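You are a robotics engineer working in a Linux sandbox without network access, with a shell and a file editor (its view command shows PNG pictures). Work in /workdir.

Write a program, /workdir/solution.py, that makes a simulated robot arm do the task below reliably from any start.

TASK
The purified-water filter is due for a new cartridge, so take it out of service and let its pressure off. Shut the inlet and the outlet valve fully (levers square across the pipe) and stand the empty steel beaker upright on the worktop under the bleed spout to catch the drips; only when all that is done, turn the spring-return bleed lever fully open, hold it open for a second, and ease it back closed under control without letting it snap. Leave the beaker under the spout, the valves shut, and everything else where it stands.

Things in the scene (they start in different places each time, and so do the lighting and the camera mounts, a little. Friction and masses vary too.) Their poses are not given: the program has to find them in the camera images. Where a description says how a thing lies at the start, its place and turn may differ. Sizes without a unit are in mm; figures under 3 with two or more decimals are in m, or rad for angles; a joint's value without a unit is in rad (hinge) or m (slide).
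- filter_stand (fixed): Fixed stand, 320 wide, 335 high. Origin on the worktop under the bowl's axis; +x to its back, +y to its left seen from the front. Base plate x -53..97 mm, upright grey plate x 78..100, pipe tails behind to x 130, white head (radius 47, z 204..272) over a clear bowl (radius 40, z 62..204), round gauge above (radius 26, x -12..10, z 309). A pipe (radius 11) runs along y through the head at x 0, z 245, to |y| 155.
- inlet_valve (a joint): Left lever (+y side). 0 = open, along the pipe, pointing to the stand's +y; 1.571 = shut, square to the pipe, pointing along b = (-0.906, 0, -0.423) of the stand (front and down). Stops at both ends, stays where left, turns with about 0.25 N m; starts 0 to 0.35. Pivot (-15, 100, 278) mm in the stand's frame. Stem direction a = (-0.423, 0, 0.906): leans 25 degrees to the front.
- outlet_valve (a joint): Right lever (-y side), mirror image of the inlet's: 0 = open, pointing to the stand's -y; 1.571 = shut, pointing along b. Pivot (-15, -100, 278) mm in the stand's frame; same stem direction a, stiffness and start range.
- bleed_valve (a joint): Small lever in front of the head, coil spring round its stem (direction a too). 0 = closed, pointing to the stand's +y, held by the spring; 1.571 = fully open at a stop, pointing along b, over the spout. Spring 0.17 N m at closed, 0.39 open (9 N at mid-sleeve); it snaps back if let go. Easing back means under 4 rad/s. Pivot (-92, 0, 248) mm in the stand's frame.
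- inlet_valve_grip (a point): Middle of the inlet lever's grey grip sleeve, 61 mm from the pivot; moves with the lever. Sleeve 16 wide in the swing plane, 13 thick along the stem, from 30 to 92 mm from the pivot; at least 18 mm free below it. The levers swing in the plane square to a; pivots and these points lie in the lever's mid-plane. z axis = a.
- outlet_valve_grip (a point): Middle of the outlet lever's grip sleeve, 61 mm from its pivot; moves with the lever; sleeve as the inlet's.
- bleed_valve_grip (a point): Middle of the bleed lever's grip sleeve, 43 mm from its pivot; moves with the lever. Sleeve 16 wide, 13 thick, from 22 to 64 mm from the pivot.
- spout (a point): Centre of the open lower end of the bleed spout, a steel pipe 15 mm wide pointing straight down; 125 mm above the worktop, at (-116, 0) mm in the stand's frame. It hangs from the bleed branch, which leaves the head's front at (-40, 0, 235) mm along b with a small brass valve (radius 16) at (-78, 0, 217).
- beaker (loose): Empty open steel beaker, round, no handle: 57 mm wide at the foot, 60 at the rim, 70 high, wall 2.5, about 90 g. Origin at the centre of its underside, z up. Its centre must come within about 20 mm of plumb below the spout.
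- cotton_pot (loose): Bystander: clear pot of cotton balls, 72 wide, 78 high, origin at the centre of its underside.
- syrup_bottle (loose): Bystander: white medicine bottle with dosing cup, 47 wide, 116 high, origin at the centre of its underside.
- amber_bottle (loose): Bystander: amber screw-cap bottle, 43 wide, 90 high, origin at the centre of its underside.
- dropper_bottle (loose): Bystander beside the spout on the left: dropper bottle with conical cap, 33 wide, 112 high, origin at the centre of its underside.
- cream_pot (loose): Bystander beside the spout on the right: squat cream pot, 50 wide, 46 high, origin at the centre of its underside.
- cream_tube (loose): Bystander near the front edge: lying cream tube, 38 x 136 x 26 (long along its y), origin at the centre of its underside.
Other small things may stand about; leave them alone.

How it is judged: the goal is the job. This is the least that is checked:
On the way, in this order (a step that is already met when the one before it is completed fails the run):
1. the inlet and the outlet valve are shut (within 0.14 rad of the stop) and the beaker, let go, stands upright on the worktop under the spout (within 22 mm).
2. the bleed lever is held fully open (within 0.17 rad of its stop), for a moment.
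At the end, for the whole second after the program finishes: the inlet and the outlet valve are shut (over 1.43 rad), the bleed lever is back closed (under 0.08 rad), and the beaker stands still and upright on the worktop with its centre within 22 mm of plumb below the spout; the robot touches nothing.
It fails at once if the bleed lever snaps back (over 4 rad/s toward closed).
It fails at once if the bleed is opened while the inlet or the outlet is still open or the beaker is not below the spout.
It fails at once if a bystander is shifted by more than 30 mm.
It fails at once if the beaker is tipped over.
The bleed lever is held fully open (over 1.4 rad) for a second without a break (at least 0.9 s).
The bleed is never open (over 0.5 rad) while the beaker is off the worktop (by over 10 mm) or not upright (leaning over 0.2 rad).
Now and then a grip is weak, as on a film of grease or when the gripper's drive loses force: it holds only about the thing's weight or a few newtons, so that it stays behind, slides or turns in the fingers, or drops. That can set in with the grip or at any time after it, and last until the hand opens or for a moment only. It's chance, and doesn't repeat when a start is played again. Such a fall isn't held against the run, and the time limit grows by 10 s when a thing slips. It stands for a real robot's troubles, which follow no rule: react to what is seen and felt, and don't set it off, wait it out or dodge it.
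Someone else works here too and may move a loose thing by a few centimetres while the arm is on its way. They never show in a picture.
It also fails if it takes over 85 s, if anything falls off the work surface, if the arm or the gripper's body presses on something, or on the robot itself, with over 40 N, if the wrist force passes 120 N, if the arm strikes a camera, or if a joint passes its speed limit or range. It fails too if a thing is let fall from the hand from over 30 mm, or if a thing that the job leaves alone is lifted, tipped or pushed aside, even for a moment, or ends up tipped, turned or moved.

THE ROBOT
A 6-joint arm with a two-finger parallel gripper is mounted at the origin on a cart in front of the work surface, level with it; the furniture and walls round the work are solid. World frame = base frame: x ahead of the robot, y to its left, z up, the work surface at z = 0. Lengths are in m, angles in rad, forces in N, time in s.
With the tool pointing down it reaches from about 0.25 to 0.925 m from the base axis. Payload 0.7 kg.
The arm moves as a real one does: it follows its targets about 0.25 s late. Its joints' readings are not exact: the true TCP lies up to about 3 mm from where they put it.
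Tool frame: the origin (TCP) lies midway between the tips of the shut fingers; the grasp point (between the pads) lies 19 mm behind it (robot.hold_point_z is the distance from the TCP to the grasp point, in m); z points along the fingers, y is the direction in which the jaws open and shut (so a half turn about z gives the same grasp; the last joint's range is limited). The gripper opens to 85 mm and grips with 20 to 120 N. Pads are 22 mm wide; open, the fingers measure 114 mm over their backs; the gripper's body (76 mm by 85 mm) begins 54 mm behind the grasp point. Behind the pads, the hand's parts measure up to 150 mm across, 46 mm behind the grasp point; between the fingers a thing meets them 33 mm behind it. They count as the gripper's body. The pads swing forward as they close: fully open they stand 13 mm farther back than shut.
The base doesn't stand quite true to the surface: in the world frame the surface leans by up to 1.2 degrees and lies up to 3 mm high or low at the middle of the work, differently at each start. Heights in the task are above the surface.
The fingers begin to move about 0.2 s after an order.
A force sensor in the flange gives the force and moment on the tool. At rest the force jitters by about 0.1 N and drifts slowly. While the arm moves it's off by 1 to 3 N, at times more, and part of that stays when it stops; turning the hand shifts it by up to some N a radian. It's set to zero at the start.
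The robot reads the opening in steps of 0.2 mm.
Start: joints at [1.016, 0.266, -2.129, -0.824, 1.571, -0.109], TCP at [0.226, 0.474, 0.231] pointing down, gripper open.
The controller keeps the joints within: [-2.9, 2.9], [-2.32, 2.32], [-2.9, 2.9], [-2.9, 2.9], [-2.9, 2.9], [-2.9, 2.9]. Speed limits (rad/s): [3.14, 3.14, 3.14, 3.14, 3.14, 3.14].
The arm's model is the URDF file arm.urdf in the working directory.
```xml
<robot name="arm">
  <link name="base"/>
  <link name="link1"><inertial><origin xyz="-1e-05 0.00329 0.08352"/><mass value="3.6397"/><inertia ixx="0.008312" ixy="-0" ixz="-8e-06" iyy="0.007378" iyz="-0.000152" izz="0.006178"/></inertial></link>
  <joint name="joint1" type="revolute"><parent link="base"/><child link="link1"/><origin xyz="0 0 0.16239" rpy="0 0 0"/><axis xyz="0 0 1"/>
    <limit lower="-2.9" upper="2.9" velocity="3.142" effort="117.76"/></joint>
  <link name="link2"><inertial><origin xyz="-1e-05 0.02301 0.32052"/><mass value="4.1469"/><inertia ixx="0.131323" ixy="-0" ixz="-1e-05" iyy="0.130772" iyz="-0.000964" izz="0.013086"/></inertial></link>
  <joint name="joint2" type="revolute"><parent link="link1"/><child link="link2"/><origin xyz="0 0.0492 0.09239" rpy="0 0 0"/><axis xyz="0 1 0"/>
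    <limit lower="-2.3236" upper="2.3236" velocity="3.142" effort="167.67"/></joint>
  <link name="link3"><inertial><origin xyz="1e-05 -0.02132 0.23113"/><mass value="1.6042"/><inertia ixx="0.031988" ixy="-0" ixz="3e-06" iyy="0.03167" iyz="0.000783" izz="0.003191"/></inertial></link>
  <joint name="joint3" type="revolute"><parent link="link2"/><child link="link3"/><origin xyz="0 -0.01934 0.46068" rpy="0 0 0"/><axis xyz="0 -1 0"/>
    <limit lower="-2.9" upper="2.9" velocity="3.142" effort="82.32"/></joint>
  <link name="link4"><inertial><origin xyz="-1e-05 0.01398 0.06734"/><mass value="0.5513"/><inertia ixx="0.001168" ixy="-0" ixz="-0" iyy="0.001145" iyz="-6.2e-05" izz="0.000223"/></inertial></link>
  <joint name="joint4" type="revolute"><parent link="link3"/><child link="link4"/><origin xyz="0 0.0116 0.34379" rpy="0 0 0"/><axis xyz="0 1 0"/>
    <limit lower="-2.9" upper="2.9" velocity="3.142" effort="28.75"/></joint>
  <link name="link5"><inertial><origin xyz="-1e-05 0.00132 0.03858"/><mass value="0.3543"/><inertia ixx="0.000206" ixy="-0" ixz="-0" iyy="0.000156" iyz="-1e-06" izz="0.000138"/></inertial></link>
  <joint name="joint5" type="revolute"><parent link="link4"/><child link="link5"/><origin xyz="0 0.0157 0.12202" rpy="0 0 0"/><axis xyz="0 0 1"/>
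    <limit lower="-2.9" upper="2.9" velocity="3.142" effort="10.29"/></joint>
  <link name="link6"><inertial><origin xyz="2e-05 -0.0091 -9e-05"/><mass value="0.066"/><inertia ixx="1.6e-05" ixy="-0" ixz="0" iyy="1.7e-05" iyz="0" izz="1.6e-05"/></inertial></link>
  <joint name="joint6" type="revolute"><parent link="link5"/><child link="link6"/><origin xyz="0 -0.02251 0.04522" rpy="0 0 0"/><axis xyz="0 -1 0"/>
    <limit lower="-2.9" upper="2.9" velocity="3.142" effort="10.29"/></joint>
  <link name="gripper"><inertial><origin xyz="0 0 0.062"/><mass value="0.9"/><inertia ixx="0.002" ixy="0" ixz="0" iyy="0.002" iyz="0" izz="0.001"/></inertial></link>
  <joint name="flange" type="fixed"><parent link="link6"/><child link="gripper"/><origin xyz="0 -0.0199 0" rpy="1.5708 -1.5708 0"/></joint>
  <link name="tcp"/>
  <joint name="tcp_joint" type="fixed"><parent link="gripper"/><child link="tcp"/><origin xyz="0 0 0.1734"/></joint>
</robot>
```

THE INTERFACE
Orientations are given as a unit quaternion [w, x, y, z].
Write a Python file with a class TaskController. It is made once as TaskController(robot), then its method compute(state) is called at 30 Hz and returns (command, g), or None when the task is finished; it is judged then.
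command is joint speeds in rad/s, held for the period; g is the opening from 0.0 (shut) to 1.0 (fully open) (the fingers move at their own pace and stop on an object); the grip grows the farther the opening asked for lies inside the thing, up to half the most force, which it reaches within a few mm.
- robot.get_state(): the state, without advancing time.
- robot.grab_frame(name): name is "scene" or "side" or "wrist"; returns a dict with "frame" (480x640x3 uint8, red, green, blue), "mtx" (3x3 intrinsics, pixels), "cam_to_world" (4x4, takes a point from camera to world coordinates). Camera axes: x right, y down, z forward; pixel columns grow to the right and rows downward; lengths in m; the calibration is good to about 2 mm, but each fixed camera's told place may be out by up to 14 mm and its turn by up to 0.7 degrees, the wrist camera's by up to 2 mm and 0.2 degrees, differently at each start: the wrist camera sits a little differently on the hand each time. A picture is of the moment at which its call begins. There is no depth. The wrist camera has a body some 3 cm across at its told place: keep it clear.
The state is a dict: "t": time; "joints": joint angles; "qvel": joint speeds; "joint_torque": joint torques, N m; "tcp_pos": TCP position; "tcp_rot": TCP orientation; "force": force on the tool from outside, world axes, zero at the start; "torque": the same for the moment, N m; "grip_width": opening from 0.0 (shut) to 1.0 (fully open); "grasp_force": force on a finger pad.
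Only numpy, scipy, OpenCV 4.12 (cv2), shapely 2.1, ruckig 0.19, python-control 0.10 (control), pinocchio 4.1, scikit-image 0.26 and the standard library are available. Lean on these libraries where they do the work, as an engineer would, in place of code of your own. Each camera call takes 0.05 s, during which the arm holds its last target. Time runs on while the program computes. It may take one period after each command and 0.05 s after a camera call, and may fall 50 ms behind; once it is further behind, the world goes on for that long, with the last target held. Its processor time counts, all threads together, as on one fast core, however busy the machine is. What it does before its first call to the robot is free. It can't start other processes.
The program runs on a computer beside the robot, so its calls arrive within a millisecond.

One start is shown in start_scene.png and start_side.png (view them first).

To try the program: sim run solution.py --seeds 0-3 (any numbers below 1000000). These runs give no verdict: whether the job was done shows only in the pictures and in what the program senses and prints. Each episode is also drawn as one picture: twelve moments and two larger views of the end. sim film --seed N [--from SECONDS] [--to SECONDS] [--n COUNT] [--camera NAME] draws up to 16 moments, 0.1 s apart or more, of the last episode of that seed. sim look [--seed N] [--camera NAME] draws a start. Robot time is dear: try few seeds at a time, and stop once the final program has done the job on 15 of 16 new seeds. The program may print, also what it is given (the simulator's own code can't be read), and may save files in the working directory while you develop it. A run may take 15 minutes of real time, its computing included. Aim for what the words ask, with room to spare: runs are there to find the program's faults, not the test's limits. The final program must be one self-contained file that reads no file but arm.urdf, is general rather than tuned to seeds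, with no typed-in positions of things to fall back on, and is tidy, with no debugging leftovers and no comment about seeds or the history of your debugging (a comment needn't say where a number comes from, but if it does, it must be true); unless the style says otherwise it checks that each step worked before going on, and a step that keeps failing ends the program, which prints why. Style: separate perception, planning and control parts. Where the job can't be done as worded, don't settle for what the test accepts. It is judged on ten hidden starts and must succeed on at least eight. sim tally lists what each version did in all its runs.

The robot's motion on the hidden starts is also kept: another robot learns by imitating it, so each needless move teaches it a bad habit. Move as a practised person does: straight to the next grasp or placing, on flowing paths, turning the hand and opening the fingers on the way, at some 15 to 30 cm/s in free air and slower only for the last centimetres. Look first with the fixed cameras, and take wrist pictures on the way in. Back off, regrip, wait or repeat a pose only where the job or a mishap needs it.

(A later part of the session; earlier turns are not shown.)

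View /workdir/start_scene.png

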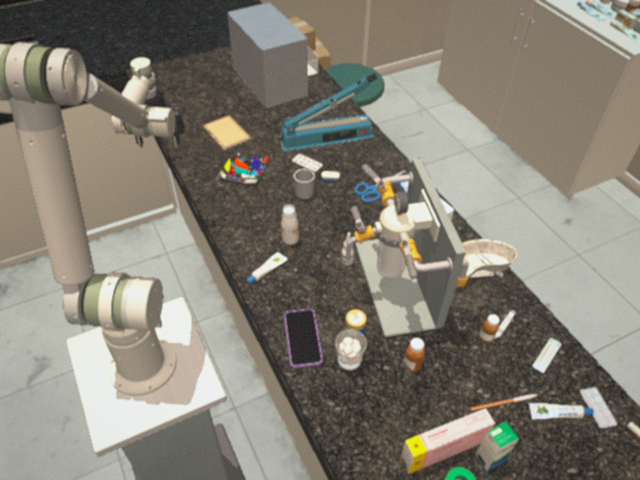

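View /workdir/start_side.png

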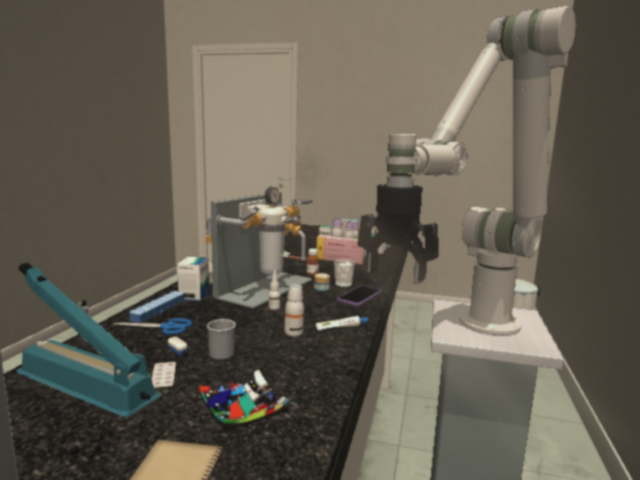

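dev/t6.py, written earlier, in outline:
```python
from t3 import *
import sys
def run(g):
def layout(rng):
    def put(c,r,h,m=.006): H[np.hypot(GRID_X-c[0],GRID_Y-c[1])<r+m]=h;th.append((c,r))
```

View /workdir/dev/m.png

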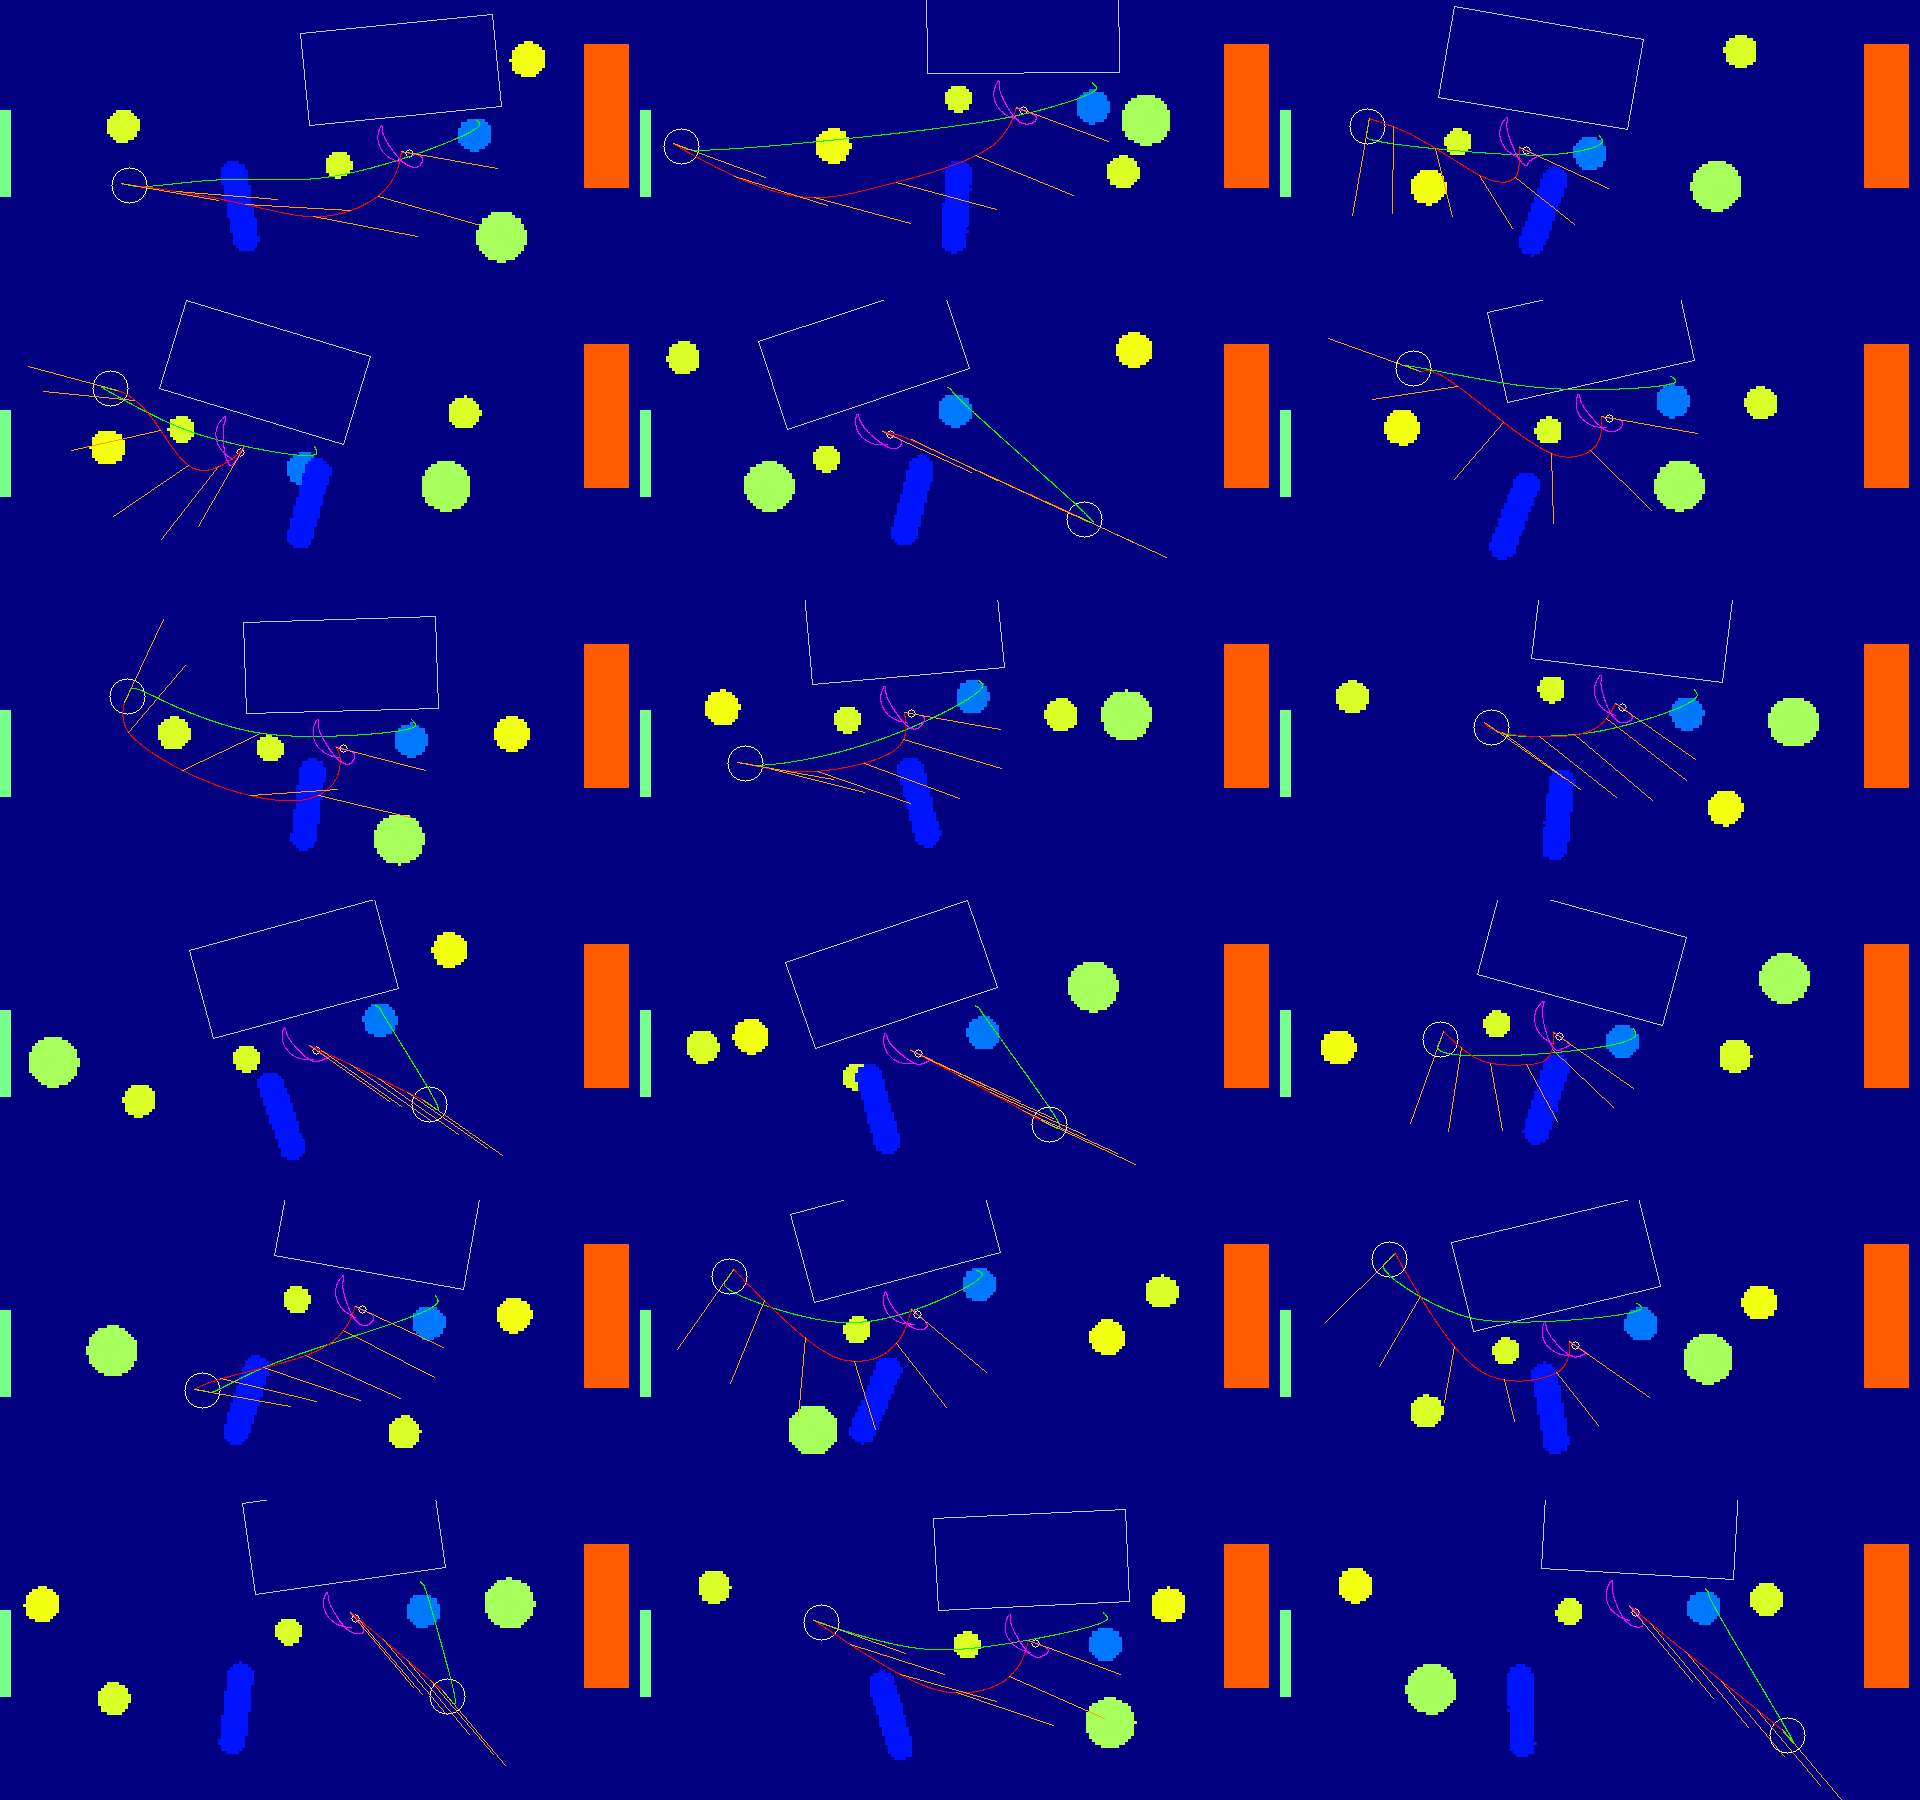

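```bash
cd /workdir/dev; cat > t7.py <<'E'
from t6 import *
ims=[]
for s in (17,18,23,31,34,38,11,35):
    st,H,b=layout(np.random.default_rng(s));O=Obstacles(H,st);run(O.build());P=Planner(arm,O)
    yaws=np.radians(np.arange(-130,156,10));pitch=np.radians(39);held=np.vstack([hand_spheres(BEAKER_OPENING),beaker_spheres(pitch)])
    for place,op in((b,OPEN),(P.goal,RELEASE)):
        poses=grip_poses(place,yaws,pitch)
        g=np.hstack([P.gaps(poses,hand_spheres(op),floor=False),P.gaps(backed_off(poses,3*LEAD),hand_spheres(op),floor=False),P.gaps(raised(poses,.025),held,floor=False)])
        print(s,(g.min(1)*1000).astype(int))
    im=top(H).copy();px=lambda p:(int((.70-p[1])/CELL*3),int((.9-p[0])/CELL*3))
    cv2.polylines(im,[np.array([px(st.to_world(p)) for p in ((-.053,-.16,0),(-.053,.16,0),(.1,.16,0),(.1,-.16,0))])],True,(200,200,200))
    cv2.circle(im,px(b),18,(255,255,255));cv2.circle(im,px(st.to_world(SPOUT_FOOT)),18,(255,255,255));ims.append(im[100:400,100:740])
    if s in(11,35):
        (g,p1),_,_=run(P.fetch(off_lever(st,OUTLET),SHUT,b));p2=run(P.carry(p1.poses[-1],g))[0];held=np.vstack([hand_spheres(BEAKER_OPENING),beaker_spheres(g.pitch)])
        G=P.gaps(p2.poses,held,floor=False);i,j=np.unravel_index(G.argmin(),G.shape);print(i,j,G.shape,len(held),p2.poses[::25],arm.joints(p2.poses[::25]))
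cv2.imwrite('dev/m.png',np.vstack([np.hstack(ims[i*3:i*3+3]) for i in range(2)]))
E
python3 t7.py
```

View /workdir/dev/m.png

```text
17 [ -2  14  14  14   9 -10 -30 -45 -56 -62 -62 -57 -47 -29 -18   8  14  14  14  14  14  14   9   2  -4 -11 -17 -22 -16]
17 [-42 -37 -27 -25 -34 -27 -29 -32 -19 -22 -28 -38 -45 -46 -42 -33 -22  -9  -2  -2  -2  -2  -2  -2  -3 -11 -17 -29 -38]
18 [-40 -40  -7  -8 -16 -22 -27 -28 -24 -39 -41 -31 -41 -38 -25 -28 -27 -33 -45 -50 -55 -56 -55 -56 -42 -31 -29 -23 -20]
18 [-29 -17 -18 -20 -14 -20 -17  -4  -8  -3 -12 -20 -23 -21 -15 -17   5  14  14  14  14   8  -1 -10 -15 -27 -37 -42 -45]
23 [-39 -40 -33 -37 -37 -24  -6  -4  -8 -28 -45 -40 -37 -27  -7 -10 -26 -32 -44 -49 -54 -49 -54 -40 -29 -29 -23 -24 -24]
23 [-39 -32 -20 -20 -27 -18 -26 -25 -10 -17 -16 -21 -20 -15 -18   0  14  14  14  14  14  14  11   0  -8 -15 -25 -36 -39]
31 [-15  -8  -1   5  13  14  14  14  14  14  14  14  14  -3 -21 -34 -43 -47 -46 -40 -27 -23   8  14  13  -1   4  -2  -2]
31 [-45 -39 -30 -18 -27 -22 -20 -27 -14 -11 -25 -38 -46 -50 -48 -41 -28 -23  -2  -2  -2  -2  -2  -2  -2 -10 -15 -26 -37]
34 [-31 -27 -34 -34 -34 -32 -34 -34 -34 -29 -34 -32 -28 -22 -13 -17 -27 -28 -26 -38 -41 -31 -41 -39 -24 -28 -27 -19 -11]
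34 [-29 -22 -26 -29 -16 -18 -19  -5   2   8  -3 -11 -15 -15 -15 -13   8  14  14  12   1  -7 -14 -23 -34 -39 -46 -51 -67]
38 [-23 -21 -14  -3   3  12   2 -14 -27 -35 -39 -38 -32 -21 -18  14  14  14  14  14  14   7   0 -10 -19 -21 -26 -26 -27]
38 [-33 -22 -20 -18 -18 -20 -12  -5  -7  -2  -9 -24 -34 -40 -41 -37 -28 -23  -2  -2  -2  -2  -2  -7 -14 -23 -34 -39 -46]
11 [ -4   3  11   1   0   1   0  10  14  14  14  14  14   3  -4  -9  -9 -12 -16 -23 -21 -27 -36 -28 -34 -35 -18 -23 -23]
11 [-16 -30 -34 -24 -35 -29 -17 -23 -18  -5  -1 -15 -24 -29 -29 -24 -18 -13   4   3   3  -3 -11 -16 -28 -38 -43 -44 -61]
380 50 (397, 168) 77 [[ 0.5141  0.2607  0.0421 -0.3491  0.6807]
 [ 0.512   0.2587  0.0655 -0.3342  0.6918]
 [ 0.5007  0.2469  0.0756 -0.2513  0.7533]
 [ 0.489   0.2337  0.0806 -0.16    0.8184]
 [ 0.4781  0.2197  0.0838 -0.0652  0.8815]
 [ 0.4688  0.2044  0.086   0.0334  0.94  ]
 [ 0.4626  0.1875  0.0875  0.1359  0.9888]
 [ 0.4594  0.1693  0.0883  0.2412  1.0224]
 [ 0.4582  0.1505  0.0886  0.3474  1.0394]
 [ 0.4583  0.1315  0.0885  0.4541  1.0397]
 [ 0.4597  0.1128  0.0882  0.5612  1.0189]
 [ 0.4637  0.0959  0.0872  0.6667  0.9674]
 [ 0.4739  0.0841  0.0848  0.7633  0.8859]
 [ 0.4904  0.0785  0.082   0.8469  0.8054]
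 [ 0.5077  0.0769  0.0762  0.9228  0.7274]
 [ 0.5134  0.0782  0.0549  0.9621  0.6777]] [[ 0.6087  1.2238 -2.1985 -2.4692  0.882   0.7298]
 [ 0.6019  1.1619 -2.2409 -2.4532  0.9019  0.7139]
 [ 0.5606  1.1286 -2.321  -2.5119  1.0131  0.6248]
 [ 0.5093  1.1074 -2.396  -2.5659  1.133   0.5237]
 [ 0.4507  1.0898 -2.4638 -2.6047  1.2517  0.4125]
 [ 0.3852  1.0734 -2.5228 -2.6265  1.3661  0.2882]
 [ 0.3123  1.058  -2.5699 -2.6319  1.4742  0.1478]
 [ 0.2347  1.0468 -2.6051 -2.6294  1.5742 -0.0055]
 [ 0.1547  1.0406 -2.6307 -2.6237  1.668  -0.1667]
 [ 0.0727  1.0393 -2.649  -2.6166  1.7605 -0.333 ]
 [-0.0125  1.0462 -2.6604 -2.6131  1.8593 -0.503 ]
 [-0.101   1.0664 -2.6593 -2.6153  1.9759 -0.6716]
 [-0.1803  1.0921 -2.6306 -2.5989  2.1086 -0.8185]
 [-0.2315  1.0962 -2.5743 -2.526   2.2275 -0.9311]
 [-0.2637  1.1067 -2.5073 -2.4418  2.3356 -1.0244]
 [-0.2783  1.1801 -2.4568 -2.4493  2.3992 -1.0702]]
35 [-27 -20  -6  -1   5  14  14  14  14  14  14  14   1 -16 -32 -43 -49 -51 -48 -39 -23 -15  13  12   3  -4 -11 -24 -27]
35 [-26 -35 -25 -31 -34 -15 -22 -22  -7  -2   1   1 -11 -20 -25 -25 -20 -19  -7   2   1   1  -4 -12 -18 -30 -39 -45 -44]
371 50 (388, 168) 77 [[ 0.3656  0.2862  0.0421 -0.4363  0.6807]
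 [ 0.3673  0.2847  0.0656 -0.4203  0.694 ]
 [ 0.3768  0.2755  0.0764 -0.328   0.7685]
 [ 0.387   0.2653  0.0819 -0.2247  0.8459]
 [ 0.3973  0.2545  0.0855 -0.1159  0.9173]
 [ 0.4072  0.243   0.0879 -0.0005  0.9765]
 [ 0.4166  0.2307  0.0893  0.1218  1.0176]
 [ 0.4255  0.2179  0.0899  0.2486  1.0398]
 [ 0.434   0.2049  0.0898  0.3775  1.045 ]
 [ 0.4427  0.1921  0.0891  0.5065  1.0337]
 [ 0.452   0.1801  0.0876  0.6333  1.0027]
 [ 0.4628  0.1702  0.085   0.7517  0.9457]
 [ 0.4767  0.164   0.082   0.8547  0.8683]
 [ 0.4928  0.1622  0.081   0.9486  0.7862]
 [ 0.5037  0.164   0.0697  1.0292  0.7026]
 [ 0.5046  0.1649  0.0461  1.0472  0.6807]] [[ 0.8939  1.1896 -2.489  -2.3939  0.7155  1.1991]
 [ 0.8824  1.1229 -2.5205 -2.3808  0.7359  1.1652]
 [ 0.812   1.1159 -2.5529 -2.5058  0.8589  0.9865]
 [ 0.7279  1.1063 -2.5799 -2.5897  0.9999  0.811 ]
 [ 0.6392  1.0868 -2.6014 -2.6261  1.141   0.6418]
 [ 0.5509  1.0641 -2.6167 -2.6323  1.2731  0.4713]
 [ 0.466   1.0471 -2.6266 -2.6296  1.3925  0.296 ]
 [ 0.3846  1.0384 -2.6325 -2.6271  1.5021  0.1174]
 [ 0.3053  1.0367 -2.6347 -2.6252  1.607  -0.0624]
 [ 0.2269  1.0404 -2.6323 -2.6218  1.7125 -0.2419]
 [ 0.1485  1.0514 -2.6231 -2.6178  1.8242 -0.4178]
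 [ 0.0717  1.0755 -2.602  -2.6181  1.9477 -0.5805]
 [ 0.0044  1.1013 -2.5622 -2.6021  2.0778 -0.7156]
 [-0.0467  1.1112 -2.5081 -2.5463  2.2052 -0.8288]
 [-0.0821  1.1609 -2.4489 -2.5215  2.3241 -0.9173]
 [-0.0894  1.2372 -2.4096 -2.5551  2.3533 -0.9358]]
```

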